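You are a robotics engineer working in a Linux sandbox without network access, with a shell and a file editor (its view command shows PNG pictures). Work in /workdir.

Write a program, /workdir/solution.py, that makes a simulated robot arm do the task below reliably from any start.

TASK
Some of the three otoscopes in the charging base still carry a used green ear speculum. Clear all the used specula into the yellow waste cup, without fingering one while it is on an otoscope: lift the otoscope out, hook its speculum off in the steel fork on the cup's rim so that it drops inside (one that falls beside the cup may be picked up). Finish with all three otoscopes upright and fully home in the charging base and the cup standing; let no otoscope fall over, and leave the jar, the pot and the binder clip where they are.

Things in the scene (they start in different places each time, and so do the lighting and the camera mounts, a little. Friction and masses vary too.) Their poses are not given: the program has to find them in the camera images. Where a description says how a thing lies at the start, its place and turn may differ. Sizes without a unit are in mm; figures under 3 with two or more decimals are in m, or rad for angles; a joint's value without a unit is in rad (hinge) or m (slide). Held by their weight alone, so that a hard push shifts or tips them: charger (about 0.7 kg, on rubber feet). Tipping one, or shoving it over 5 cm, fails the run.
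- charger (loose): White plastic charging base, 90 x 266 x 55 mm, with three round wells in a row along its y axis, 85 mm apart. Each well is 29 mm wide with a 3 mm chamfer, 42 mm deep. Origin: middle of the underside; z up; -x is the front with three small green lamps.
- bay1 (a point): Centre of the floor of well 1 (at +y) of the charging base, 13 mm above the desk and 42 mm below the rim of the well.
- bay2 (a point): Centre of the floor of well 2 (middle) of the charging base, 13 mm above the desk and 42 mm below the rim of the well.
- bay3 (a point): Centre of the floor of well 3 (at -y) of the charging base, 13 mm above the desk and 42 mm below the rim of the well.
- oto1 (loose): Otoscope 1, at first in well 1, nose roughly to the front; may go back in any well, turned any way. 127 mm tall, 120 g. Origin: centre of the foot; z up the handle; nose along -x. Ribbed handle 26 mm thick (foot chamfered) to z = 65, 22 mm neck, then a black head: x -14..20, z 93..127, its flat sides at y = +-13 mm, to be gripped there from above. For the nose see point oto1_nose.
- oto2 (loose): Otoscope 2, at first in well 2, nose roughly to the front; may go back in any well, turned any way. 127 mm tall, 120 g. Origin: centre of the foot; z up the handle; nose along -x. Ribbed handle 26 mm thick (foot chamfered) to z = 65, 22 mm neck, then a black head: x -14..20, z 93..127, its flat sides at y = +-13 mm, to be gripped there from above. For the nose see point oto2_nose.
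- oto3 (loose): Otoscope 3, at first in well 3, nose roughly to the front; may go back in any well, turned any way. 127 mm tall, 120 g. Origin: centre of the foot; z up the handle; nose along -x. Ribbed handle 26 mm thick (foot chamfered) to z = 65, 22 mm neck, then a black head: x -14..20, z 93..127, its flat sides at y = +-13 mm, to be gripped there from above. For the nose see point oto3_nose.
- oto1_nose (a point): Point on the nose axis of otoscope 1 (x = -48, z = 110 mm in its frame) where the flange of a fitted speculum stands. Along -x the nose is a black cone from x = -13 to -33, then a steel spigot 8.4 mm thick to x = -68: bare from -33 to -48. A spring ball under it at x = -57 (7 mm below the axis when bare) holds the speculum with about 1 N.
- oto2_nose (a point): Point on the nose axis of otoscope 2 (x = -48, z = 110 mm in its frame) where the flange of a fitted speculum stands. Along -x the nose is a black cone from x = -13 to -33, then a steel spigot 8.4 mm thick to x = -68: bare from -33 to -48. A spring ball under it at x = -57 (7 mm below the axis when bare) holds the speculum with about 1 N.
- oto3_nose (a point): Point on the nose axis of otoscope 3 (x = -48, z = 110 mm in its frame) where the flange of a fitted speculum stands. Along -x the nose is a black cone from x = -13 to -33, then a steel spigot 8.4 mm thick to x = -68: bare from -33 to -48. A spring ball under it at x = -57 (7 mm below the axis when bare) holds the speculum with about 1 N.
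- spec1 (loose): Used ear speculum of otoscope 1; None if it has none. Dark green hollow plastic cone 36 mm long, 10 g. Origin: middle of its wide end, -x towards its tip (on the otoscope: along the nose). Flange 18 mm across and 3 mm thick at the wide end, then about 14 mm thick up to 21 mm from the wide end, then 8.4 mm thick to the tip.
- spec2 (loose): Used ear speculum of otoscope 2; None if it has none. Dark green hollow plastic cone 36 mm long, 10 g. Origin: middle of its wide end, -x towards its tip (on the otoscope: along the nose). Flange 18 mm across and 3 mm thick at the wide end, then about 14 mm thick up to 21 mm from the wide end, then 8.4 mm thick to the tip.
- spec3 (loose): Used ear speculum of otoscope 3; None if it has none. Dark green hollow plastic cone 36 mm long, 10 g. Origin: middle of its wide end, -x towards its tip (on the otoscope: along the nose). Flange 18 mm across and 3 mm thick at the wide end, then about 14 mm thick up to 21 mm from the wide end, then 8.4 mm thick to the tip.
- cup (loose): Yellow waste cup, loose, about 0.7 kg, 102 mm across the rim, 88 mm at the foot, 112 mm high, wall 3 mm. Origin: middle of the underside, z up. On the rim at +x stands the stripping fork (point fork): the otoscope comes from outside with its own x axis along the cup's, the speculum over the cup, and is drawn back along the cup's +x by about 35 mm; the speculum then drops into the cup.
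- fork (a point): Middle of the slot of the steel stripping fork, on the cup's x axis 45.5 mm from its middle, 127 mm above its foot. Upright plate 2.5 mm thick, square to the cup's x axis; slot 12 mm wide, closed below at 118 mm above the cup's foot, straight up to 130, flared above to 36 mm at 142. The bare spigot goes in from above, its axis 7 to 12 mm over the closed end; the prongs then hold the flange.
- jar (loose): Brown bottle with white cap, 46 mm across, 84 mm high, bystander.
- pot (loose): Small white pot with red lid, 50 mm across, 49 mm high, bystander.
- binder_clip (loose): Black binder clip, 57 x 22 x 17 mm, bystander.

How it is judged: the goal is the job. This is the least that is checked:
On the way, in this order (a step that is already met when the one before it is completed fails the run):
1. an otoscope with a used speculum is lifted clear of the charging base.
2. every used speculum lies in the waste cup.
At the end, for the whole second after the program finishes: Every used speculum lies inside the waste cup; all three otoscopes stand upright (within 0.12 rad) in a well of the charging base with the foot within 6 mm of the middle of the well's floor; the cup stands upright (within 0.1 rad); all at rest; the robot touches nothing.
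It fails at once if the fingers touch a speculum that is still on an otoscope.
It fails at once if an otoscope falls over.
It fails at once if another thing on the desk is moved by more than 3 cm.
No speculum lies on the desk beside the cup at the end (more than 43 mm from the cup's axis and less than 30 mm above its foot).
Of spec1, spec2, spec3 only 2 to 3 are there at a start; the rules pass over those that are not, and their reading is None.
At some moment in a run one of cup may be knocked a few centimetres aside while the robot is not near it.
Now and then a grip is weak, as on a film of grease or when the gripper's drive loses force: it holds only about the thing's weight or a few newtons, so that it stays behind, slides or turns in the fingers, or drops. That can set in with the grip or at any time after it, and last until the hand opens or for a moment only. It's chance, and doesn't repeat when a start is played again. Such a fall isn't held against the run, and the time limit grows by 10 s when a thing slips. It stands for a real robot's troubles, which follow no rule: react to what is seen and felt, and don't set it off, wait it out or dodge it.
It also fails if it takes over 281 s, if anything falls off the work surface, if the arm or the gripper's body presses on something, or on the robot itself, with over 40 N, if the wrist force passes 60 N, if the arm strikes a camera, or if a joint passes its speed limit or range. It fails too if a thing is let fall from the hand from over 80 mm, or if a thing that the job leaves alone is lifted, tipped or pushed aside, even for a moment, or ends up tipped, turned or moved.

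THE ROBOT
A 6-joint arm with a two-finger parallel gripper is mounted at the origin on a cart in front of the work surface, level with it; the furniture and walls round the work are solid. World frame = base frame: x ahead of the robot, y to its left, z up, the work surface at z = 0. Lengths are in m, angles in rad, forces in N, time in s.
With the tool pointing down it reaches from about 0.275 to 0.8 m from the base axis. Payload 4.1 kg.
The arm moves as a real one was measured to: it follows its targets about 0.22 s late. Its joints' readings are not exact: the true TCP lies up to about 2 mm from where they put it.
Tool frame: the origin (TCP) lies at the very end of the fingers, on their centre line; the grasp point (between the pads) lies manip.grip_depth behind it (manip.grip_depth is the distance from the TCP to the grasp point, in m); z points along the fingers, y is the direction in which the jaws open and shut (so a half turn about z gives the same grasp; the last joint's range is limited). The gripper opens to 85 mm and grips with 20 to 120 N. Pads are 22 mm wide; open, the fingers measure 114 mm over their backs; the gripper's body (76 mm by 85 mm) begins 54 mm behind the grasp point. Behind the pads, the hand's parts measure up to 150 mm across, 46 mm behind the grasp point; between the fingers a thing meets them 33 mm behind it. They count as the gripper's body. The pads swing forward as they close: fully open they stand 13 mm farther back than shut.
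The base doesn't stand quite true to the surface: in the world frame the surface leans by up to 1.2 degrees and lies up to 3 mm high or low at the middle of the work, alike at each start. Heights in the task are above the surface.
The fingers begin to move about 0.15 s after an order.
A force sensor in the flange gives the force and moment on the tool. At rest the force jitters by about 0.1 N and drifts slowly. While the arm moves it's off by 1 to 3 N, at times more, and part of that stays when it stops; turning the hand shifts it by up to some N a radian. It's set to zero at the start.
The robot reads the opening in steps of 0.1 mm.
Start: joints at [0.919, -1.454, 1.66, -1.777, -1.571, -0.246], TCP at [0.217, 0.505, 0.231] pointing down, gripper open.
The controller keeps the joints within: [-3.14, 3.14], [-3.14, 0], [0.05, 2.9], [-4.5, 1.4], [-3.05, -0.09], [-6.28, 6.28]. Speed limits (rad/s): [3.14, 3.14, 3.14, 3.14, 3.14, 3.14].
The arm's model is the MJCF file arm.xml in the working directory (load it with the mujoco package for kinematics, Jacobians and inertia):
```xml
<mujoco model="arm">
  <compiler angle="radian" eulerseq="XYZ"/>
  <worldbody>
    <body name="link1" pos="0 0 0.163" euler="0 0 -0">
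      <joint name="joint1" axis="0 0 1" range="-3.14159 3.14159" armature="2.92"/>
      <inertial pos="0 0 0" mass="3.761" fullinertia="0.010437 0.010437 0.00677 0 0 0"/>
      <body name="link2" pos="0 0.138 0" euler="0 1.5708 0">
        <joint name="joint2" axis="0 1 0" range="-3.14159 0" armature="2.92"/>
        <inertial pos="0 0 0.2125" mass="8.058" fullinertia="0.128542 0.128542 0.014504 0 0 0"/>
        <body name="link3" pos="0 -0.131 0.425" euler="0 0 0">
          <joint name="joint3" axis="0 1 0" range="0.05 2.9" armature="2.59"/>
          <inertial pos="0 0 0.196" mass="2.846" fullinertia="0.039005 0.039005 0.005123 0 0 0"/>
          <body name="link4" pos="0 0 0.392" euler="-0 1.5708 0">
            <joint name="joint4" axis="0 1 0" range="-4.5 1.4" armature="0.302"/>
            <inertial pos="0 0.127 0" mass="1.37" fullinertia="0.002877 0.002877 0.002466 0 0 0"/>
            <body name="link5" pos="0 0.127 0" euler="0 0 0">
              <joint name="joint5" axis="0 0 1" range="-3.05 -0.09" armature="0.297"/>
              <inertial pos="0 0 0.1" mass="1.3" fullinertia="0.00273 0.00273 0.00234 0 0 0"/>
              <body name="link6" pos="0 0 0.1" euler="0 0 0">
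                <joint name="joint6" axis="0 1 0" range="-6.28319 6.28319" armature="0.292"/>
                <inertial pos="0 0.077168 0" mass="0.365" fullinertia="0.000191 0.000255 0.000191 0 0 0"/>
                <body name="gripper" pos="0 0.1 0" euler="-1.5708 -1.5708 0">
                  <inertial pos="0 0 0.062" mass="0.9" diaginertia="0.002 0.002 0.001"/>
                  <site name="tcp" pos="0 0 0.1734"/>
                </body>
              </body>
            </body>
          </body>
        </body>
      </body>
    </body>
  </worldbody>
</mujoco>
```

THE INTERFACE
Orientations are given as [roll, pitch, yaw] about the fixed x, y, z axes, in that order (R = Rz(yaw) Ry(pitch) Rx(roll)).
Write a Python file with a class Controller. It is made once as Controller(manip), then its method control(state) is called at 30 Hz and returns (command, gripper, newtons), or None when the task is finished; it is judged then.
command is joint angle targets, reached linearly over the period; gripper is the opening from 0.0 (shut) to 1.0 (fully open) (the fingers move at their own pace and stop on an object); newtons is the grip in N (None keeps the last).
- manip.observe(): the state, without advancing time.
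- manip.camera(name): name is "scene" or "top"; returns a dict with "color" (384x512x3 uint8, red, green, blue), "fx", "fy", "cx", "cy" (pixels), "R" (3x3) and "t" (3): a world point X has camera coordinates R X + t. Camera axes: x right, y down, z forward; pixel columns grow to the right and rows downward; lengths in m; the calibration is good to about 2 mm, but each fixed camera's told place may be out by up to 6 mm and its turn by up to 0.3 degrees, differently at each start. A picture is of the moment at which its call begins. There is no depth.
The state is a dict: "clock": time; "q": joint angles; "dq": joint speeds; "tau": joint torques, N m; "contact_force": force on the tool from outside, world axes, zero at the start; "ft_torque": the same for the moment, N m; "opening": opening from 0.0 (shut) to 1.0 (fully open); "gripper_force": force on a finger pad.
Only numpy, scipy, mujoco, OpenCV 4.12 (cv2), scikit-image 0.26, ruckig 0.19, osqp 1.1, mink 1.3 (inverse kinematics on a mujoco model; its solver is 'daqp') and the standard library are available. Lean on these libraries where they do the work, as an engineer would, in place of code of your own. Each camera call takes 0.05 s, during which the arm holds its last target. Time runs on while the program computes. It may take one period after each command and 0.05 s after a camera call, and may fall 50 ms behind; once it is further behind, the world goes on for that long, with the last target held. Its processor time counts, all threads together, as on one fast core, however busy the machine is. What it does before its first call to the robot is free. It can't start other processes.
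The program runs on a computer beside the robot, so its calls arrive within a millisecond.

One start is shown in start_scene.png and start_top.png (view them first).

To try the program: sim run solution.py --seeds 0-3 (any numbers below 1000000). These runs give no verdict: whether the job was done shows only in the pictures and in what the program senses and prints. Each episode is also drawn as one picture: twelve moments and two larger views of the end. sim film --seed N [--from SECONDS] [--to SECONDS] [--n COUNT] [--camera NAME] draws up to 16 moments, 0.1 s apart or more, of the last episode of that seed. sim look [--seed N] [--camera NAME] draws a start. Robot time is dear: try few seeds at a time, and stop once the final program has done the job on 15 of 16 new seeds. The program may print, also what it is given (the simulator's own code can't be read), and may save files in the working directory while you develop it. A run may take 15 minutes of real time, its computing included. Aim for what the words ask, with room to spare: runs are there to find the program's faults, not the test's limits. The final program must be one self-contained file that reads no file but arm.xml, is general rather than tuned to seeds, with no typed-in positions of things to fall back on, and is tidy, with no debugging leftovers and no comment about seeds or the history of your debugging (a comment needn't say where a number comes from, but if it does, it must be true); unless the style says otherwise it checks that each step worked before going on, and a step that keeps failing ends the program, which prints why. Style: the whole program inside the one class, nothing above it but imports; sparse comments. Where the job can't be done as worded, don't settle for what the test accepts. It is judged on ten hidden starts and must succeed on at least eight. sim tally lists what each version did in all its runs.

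View /workdir/start_scene.png

View /workdir/start_top.png

```bash
cd /workdir; ls -la; sim --help; sim run --help; sim look --help; sim film --help; nproc; python -V
```

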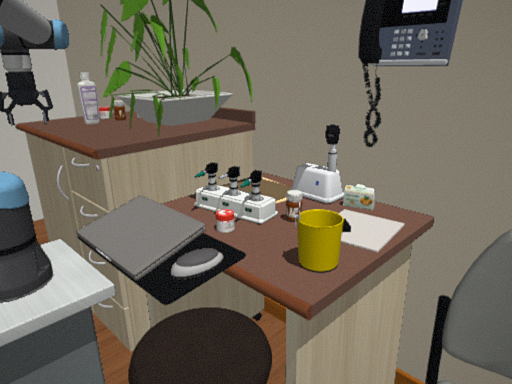

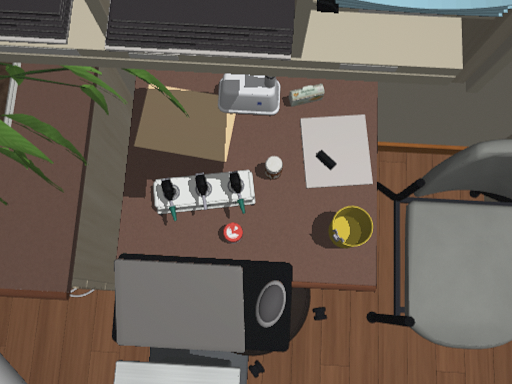

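```text
total 608
drwxr-xr-x  3 agent agent   4096 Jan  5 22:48 .
drwxr-xr-x 23 root  root    4096 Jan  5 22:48 ..
-rw-r--r--  1 agent agent   1908 Jan  1  1970 arm.xml
drwxr-xr-x  2 agent agent   4096 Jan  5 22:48 pics
-rw-r--r--  1 agent agent 349081 Jan  1  1970 start_scene.png
-rw-r--r--  1 agent agent 250537 Jan  1  1970 start_top.png
usage: sim [-h] {run,look,film,tally} ...

positional arguments:
  {run,look,film,tally}

options:
  -h, --help            show this help message and exit
usage: sim run [-h] [--seeds SEEDS] [--film] program

positional arguments:
  program

options:
  -h, --help     show this help message and exit
  --seeds SEEDS
  --film
usage: sim look [-h] [--seed SEED] [--camera CAMERA]

options:
  -h, --help       show this help message and exit
  --seed SEED
  --camera CAMERA
usage: sim film [-h] [--seed SEED] [--from START] [--to STOP] [--n N]
                [--camera CAMERA]

options:
  -h, --help       show this help message and exit
  --seed SEED
  --from START
  --to STOP
  --n N
  --camera CAMERA
4
Python 3.13.15
```

```bash
cd /workdir; mkdir -p dev data; cat > dev/grab.py <<'E'
import numpy as np, pickle, time, os
class Controller:
    def __init__(s, manip):
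        s.m=manip
    def control(s, st):
        d={n:[s.m.camera(n) for _ in range(4)] for n in ('scene','top')}
        d['st']=st
        k=len([f for f in os.listdir('data') if f.startswith('g')])
        pickle.dump(d,open('data/g%d_%d.pkl'%(k,os.getpid()),'wb'))
        print(k,os.getpid(),s.m.grip_depth, [a for a in dir(s.m) if a[0]!='_'])
        print(st)
        for n in ('scene','top'):
            c=d[n][0]; print(n,{k:np.round(v,4).tolist() for k,v in c.items() if k!='color'}, -np.array(c['R']).T@c['t'])
        return None
E
sim run dev/grab.py --seeds 0-1; ls data pics; sim look --seed 2; sim tally; python -c "import matplotlib; print(1)"; pip list 2>/dev/null
```

```text
seed 0: ran (1.7 s)
  peaks (forces smoothed over 0.04 s; joint_speed as a share of its limit): {'wrist_N': 0.03, 'joint_speed': 0.0}
  printed:
    1 926 0.0187 ['Unreachable', 'camera', 'grip_depth', 'observe']
    {'clock': 0.0, 'q': array([ 0.918888, -1.453512,  1.660032, -1.777296, -1.5708  , -0.246144]), 'dq': array([ 1.24123870e-03, -7.13174352e-04, -2.53312174e-03, -1.12642206e-03,
           -1.92233528e-03, -5.32135529e-05]), 'tau': array([ 3.21912024e-01, -2.81937802e+01, -2.26457262e+01, -2.50659529e+00,
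            1.89638551e-03,  2.94197979e-03]), 'contact_force': array([0., 0., 0.]), 'ft_torque': array([-4.61706673e-05, -6.49636040e-04,  3.92971597e-04]), 'gripper_force': 0.0, 'opening': 0.9998360655737705}
    scene {'fx': 379.8882, 'fy': 379.8882, 'cx': 254.7302, 'cy': 190.8491, 'R': [[0.6875, -0.7257, -0.0251], [-0.2436, -0.198, -0.9495], [0.6841, 0.6589, -0.3129]], 't': [-0.5223, 0.1977, 0.8063]} [-0.14434266 -0.87118782  0.42693026]
    top {'fx': 524.7069, 'fy': 524.7069, 'cx': 250.2767, 'cy': 192.1185, 'R': [[0.0026, -1.0, 0.001], [-0.9799, -0.0027, -0.1992], [0.1992, -0.0004, -0.98]], 't': [-0.1584, 0.5978, 1.2981]} [ 0.32758907 -0.15621762  1.39137836]
seed 1: ran (1.7 s)
  peaks (forces smoothed over 0.04 s; joint_speed as a share of its limit): {'wrist_N': 0.03, 'joint_speed': 0.0}
  printed:
    0 927 0.0187 ['Unreachable', 'camera', 'grip_depth', 'observe']
    {'clock': 0.0, 'q': array([ 0.9189  , -1.453488,  1.660008, -1.777308, -1.5708  , -0.246096]), 'dq': array([-0.00052831,  0.00053423, -0.00215571, -0.00016793,  0.00300176,
            0.00217955]), 'tau': array([ 3.23460176e-01, -2.82031419e+01, -2.26421927e+01, -2.50553507e+00,
            9.78542317e-03,  6.73452860e-03]), 'contact_force': array([0., 0., 0.]), 'ft_torque': array([0.00752965, 0.00501948, 0.00283726]), 'gripper_force': 0.0, 'opening': 0.9998360655737705}
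    scene {'fx': 379.8882, 'fy': 379.8882, 'cx': 254.7302, 'cy': 190.8491, 'R': [[0.6895, -0.7243, 0.0023], [-0.2263, -0.2185, -0.9492], [0.6881, 0.6539, -0.3146]], 't': [-0.5303, 0.1926, 0.7811]} [-0.1281993  -0.852807    0.42978833]
    top {'fx': 524.7069, 'fy': 524.7069, 'cx': 250.2767, 'cy': 192.1185, 'R': [[-0.0191, -0.9998, 0.0019], [-0.9844, 0.0185, -0.1752], [0.1751, -0.0052, -0.9845]], 't': [-0.1633, 0.5684, 1.3072]} [ 0.32741041 -0.16690169  1.38687707]
2 run
data:
g0_927.pkl
g1_926.pkl

pics:
picture: /workdir/pics/look_1.png
version 1, dev/grab.py: 2 runs, on seeds 0-1; peak wrist force 0 N, highest fall 0 mm, largest shift of a thing to be left alone 0 mm
The program as it stands hasn't run.
Traceback (most recent call last):
  File "<string>", line 1, in <module>
    import matplotlib; print(1)
    ^^^^^^^^^^^^^^^^^
ModuleNotFoundError: No module named 'matplotlib'
```

```bash
cd /workdir; cat > dev/grab.py <<'E'
import numpy as np, pickle, time, os
class Controller:
    def __init__(s, manip):
        s.m=manip
    def control(s, st):
        d={n:[s.m.camera(n) for _ in range(4)] for n in ('scene','top')}
        pickle.dump(d,open('data/last.pkl','wb'))
        return None
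E
mv data/g1_926.pkl data/s0.pkl; mv data/g0_927.pkl data/s1.pkl
for i in 2 3 4 5 6 7 8 9 10 11; do sim run dev/grab.py --seeds $i >/dev/null; mv data/last.pkl data/s$i.pkl; done
cat > dev/sheet.py <<'E'
import pickle,cv2,numpy as np
for n,(x0,y0,x1,y1) in dict(top=(100,60,400,300),scene=(150,100,450,340)).items():
    ims=[cv2.resize(pickle.load(open(f'data/s{i}.pkl','rb'))[n][0]['color'][y0:y1,x0:x1,::-1],None,fx=1.6,fy=1.6,interpolation=cv2.INTER_CUBIC) for i in range(12)]
    cv2.imwrite(f'pics/{n}.png',np.vstack([np.hstack(ims[i*4:i*4+4]) for i in range(3)]))
d=pickle.load(open('data/s0.pkl','rb'))
for n in ('top','scene'):
    a=np.array([c['color'] for c in d[n]],float); print(a.std(0,ddof=1).mean(), d[n][0].keys())
E
python dev/sheet.py
```

View /workdir/pics/top.png

View /workdir/pics/scene.png

View /workdir/pics/look_1.png

```text
0.7921122422569403 dict_keys(['color', 'fx', 'fy', 'cx', 'cy', 'R', 't'])
2.3622346629759656 dict_keys(['color', 'fx', 'fy', 'cx', 'cy', 'R', 't'])
```

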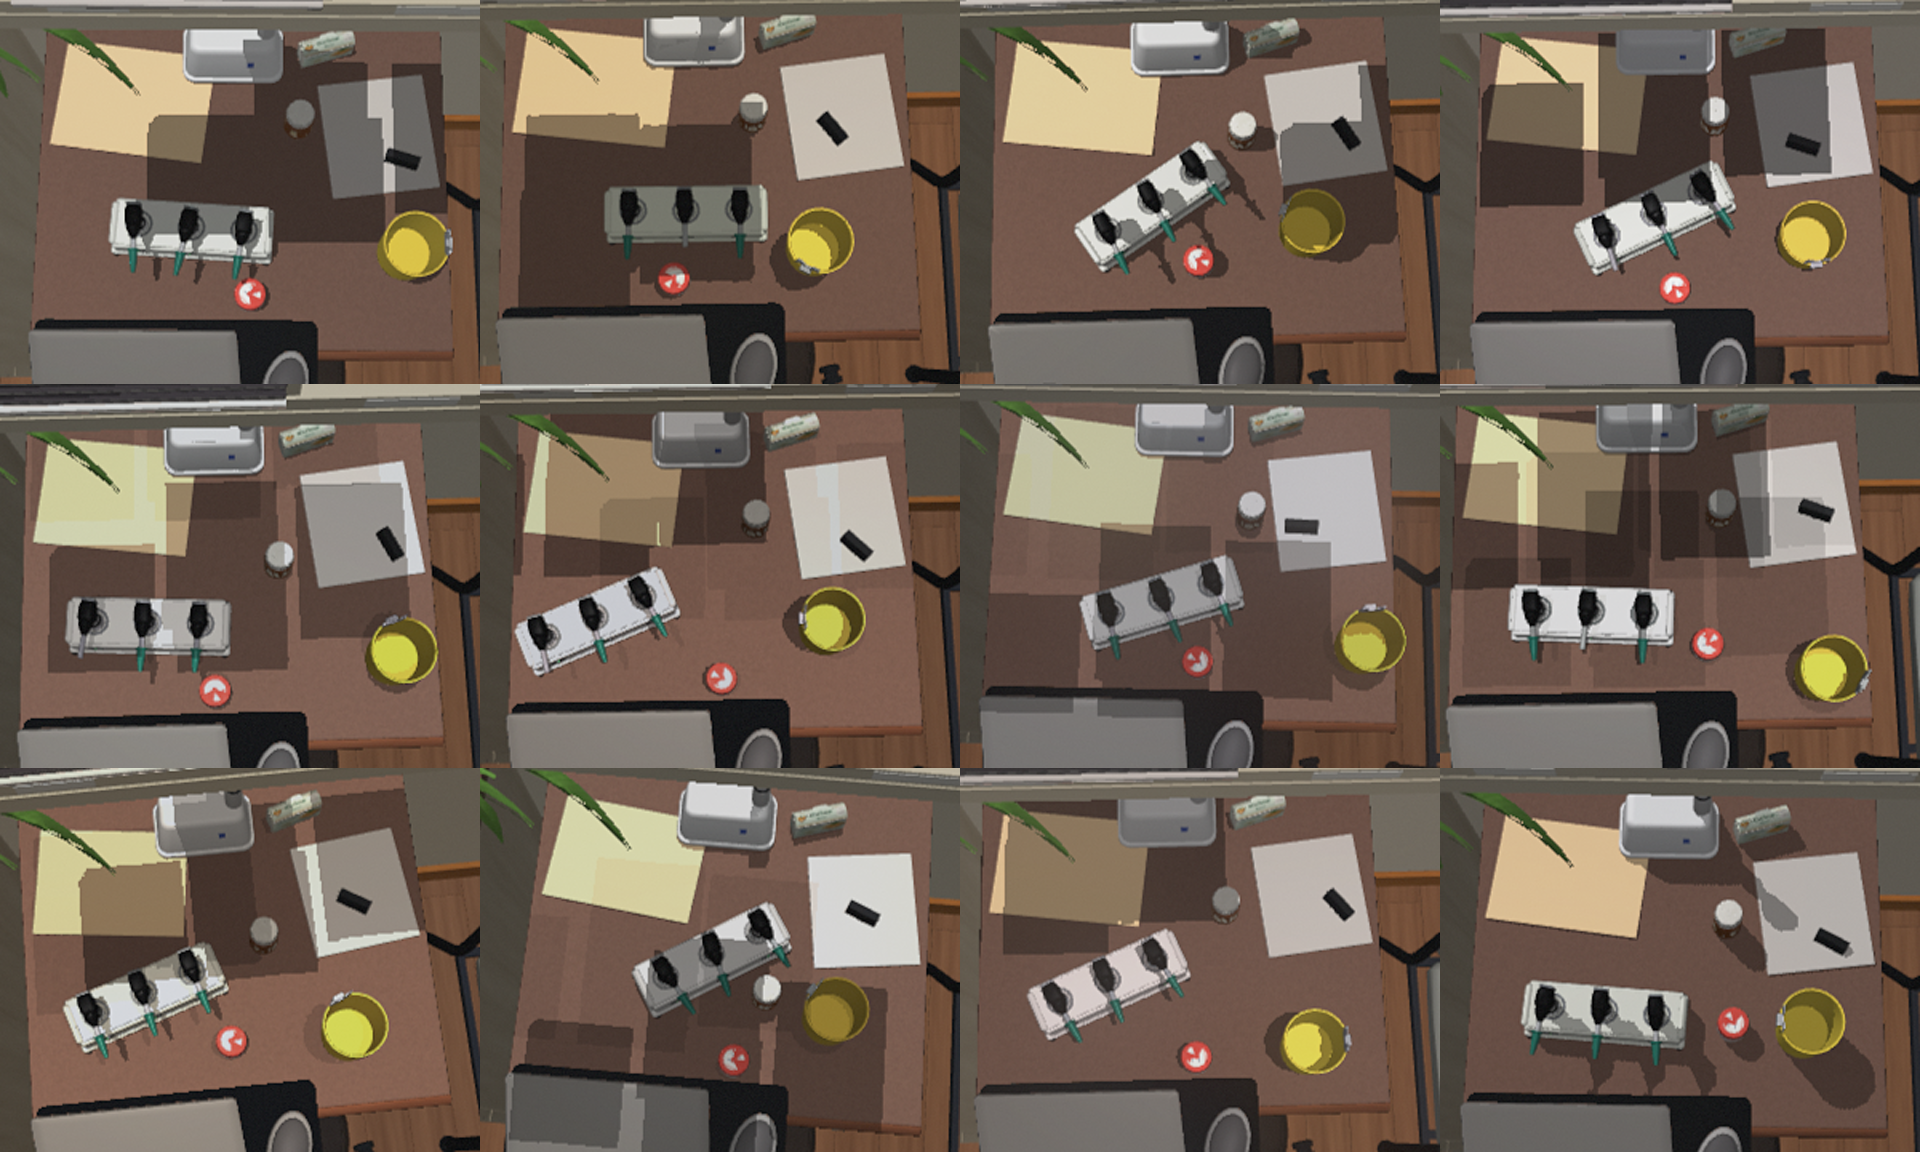

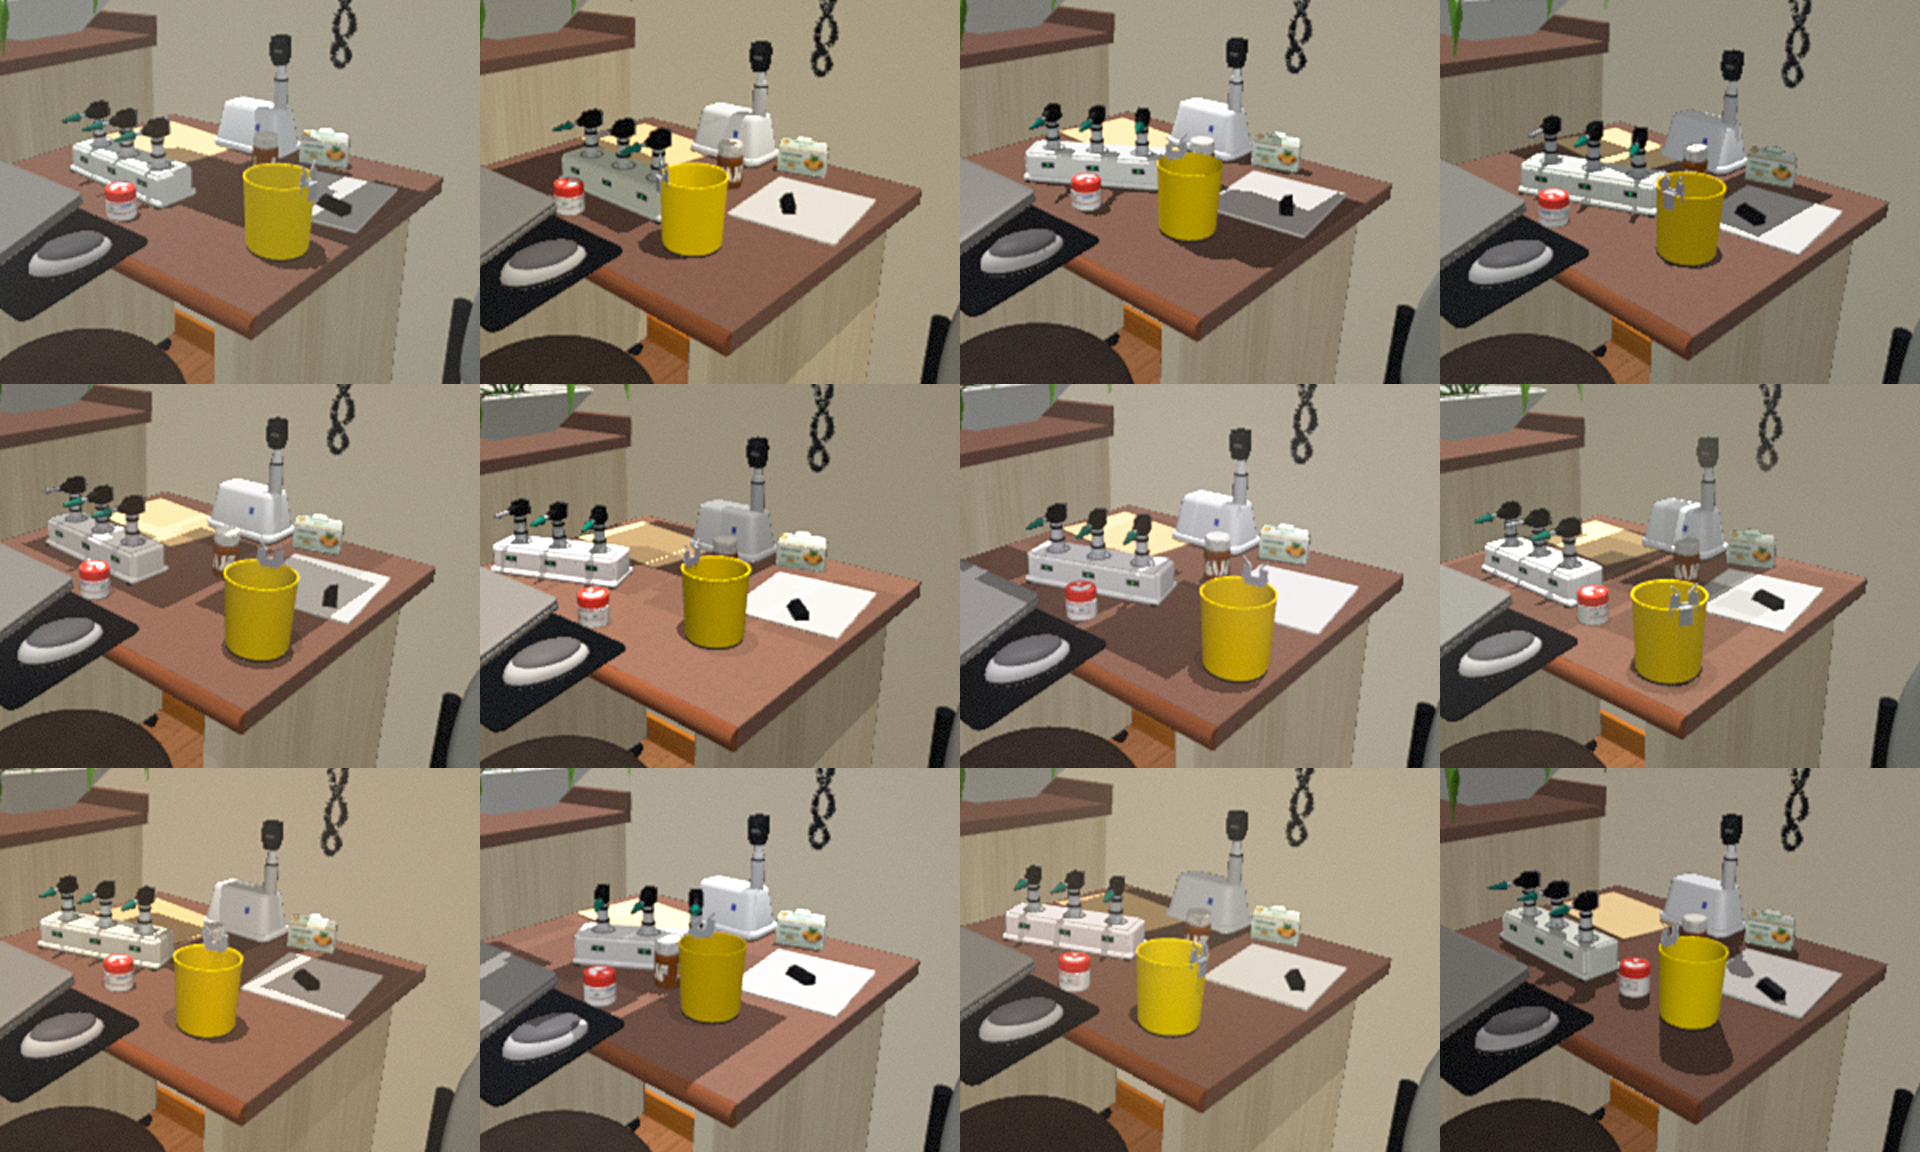

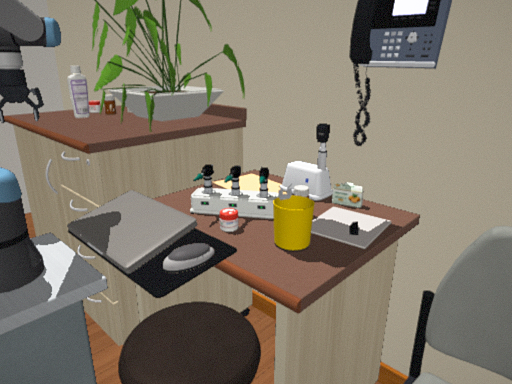

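```bash
cd /workdir; cat > dev/util.py <<'E'
import pickle,cv2,numpy as np
def load(i):
    d=pickle.load(open(f'data/s{i}.pkl','rb')); o={}
    for n in ('top','scene'):
        c=dict(d[n][0]); c['color']=np.mean([x['color'] for x in d[n]],0).astype(np.float32); c['R']=np.array(c['R']);c['t']=np.array(c['t']); o[n]=c
    return o
def proj(c,X):
    p=np.asarray(X)@c['R'].T+c['t']; return np.stack([p[...,0]/p[...,2]*c['fx']+c['cx'],p[...,1]/p[...,2]*c['fy']+c['cy']],-1)
def back(c,uv,z):
    o=-c['R'].T@c['t']; d=c['R'].T@[(uv[0]-c['cx'])/c['fx'],(uv[1]-c['cy'])/c['fy'],1]; return o+d*(z-o[2])/d[2]
def crop(im,uv,w,h,s,interp=cv2.INTER_NEAREST):
    u,v=int(uv[0]),int(uv[1]); return cv2.resize(np.clip(im[v-h:v+h,u-w:u+w,::-1],0,255).astype(np.uint8),None,fx=s,fy=s,interpolation=interp)
def grid(ims,n):
    while len(ims)%n: ims=ims+[ims[0]*0]
    return np.vstack([np.hstack(ims[i:i+n]) for i in range(0,len(ims),n)])
E
cat > dev/z.py <<'E'
from util import *
A=[];B=[]
for i in range(12):
    d=load(i); im=d['top']['color']; r,g,b=im.transpose(2,0,1)
    m=((b<.5*g)&(g>.75*r)&(g<1.15*r)&(g>50)).astype(np.uint8); n,l,s,c=cv2.connectedComponentsWithStats(m); k=1+s[1:,4].argmax()
    P=back(d['top'],c[k],.105); 
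    A+= [crop(im,c[k],30,30,5),crop(d['scene']['color'],proj(d['scene'],P),30,30,5)]
    m=((g>1.5*r)&(b>1.3*r)&(g>b)&(g>30)); m[:100]=0; v,u=np.nonzero(m); Q=back(d['top'],(u.mean(),v.mean()),.123)
    print(i,P.round(3),Q.round(3))
    if i in (1,2,3,6): B+=[crop(im,(u.mean(),v.mean()-18),68,36,7),crop(d['scene']['color'],proj(d['scene'],Q)+[10,15],68,36,7)]
cv2.imwrite('pics/a.png',grid(A,6));cv2.imwrite('pics/b.png',grid(B,2))
E
python dev/z.py
```

View /workdir/pics/a.png

View /workdir/pics/b.png

```text
0 [ 0.536 -0.423  0.105] [ 0.508 -0.068  0.123]
1 [ 0.508 -0.326  0.105] [ 0.503 -0.117  0.123]
2 [ 0.55  -0.344  0.105] [ 0.545 -0.118  0.123]
3 [ 0.533 -0.373  0.105] [ 0.537 -0.194  0.123]
4 [ 0.495 -0.423  0.105] [ 0.496 -0.066  0.123]
5 [ 0.536 -0.348  0.105] [ 0.514 -0.03   0.123]
6 [ 0.498 -0.448  0.105] [ 0.508 -0.135  0.123]
7 [ 0.451 -0.418  0.105] [ 0.485 -0.048  0.123]
8 [ 0.488 -0.348  0.105] [ 0.526 -0.037  0.123]
9 [ 0.545 -0.338  0.105] [ 0.577 -0.169  0.123]
10 [ 0.469 -0.363  0.105] [ 0.526 -0.06   0.123]
11 [ 0.523 -0.369  0.105] [ 0.48  -0.04   0.123]
```

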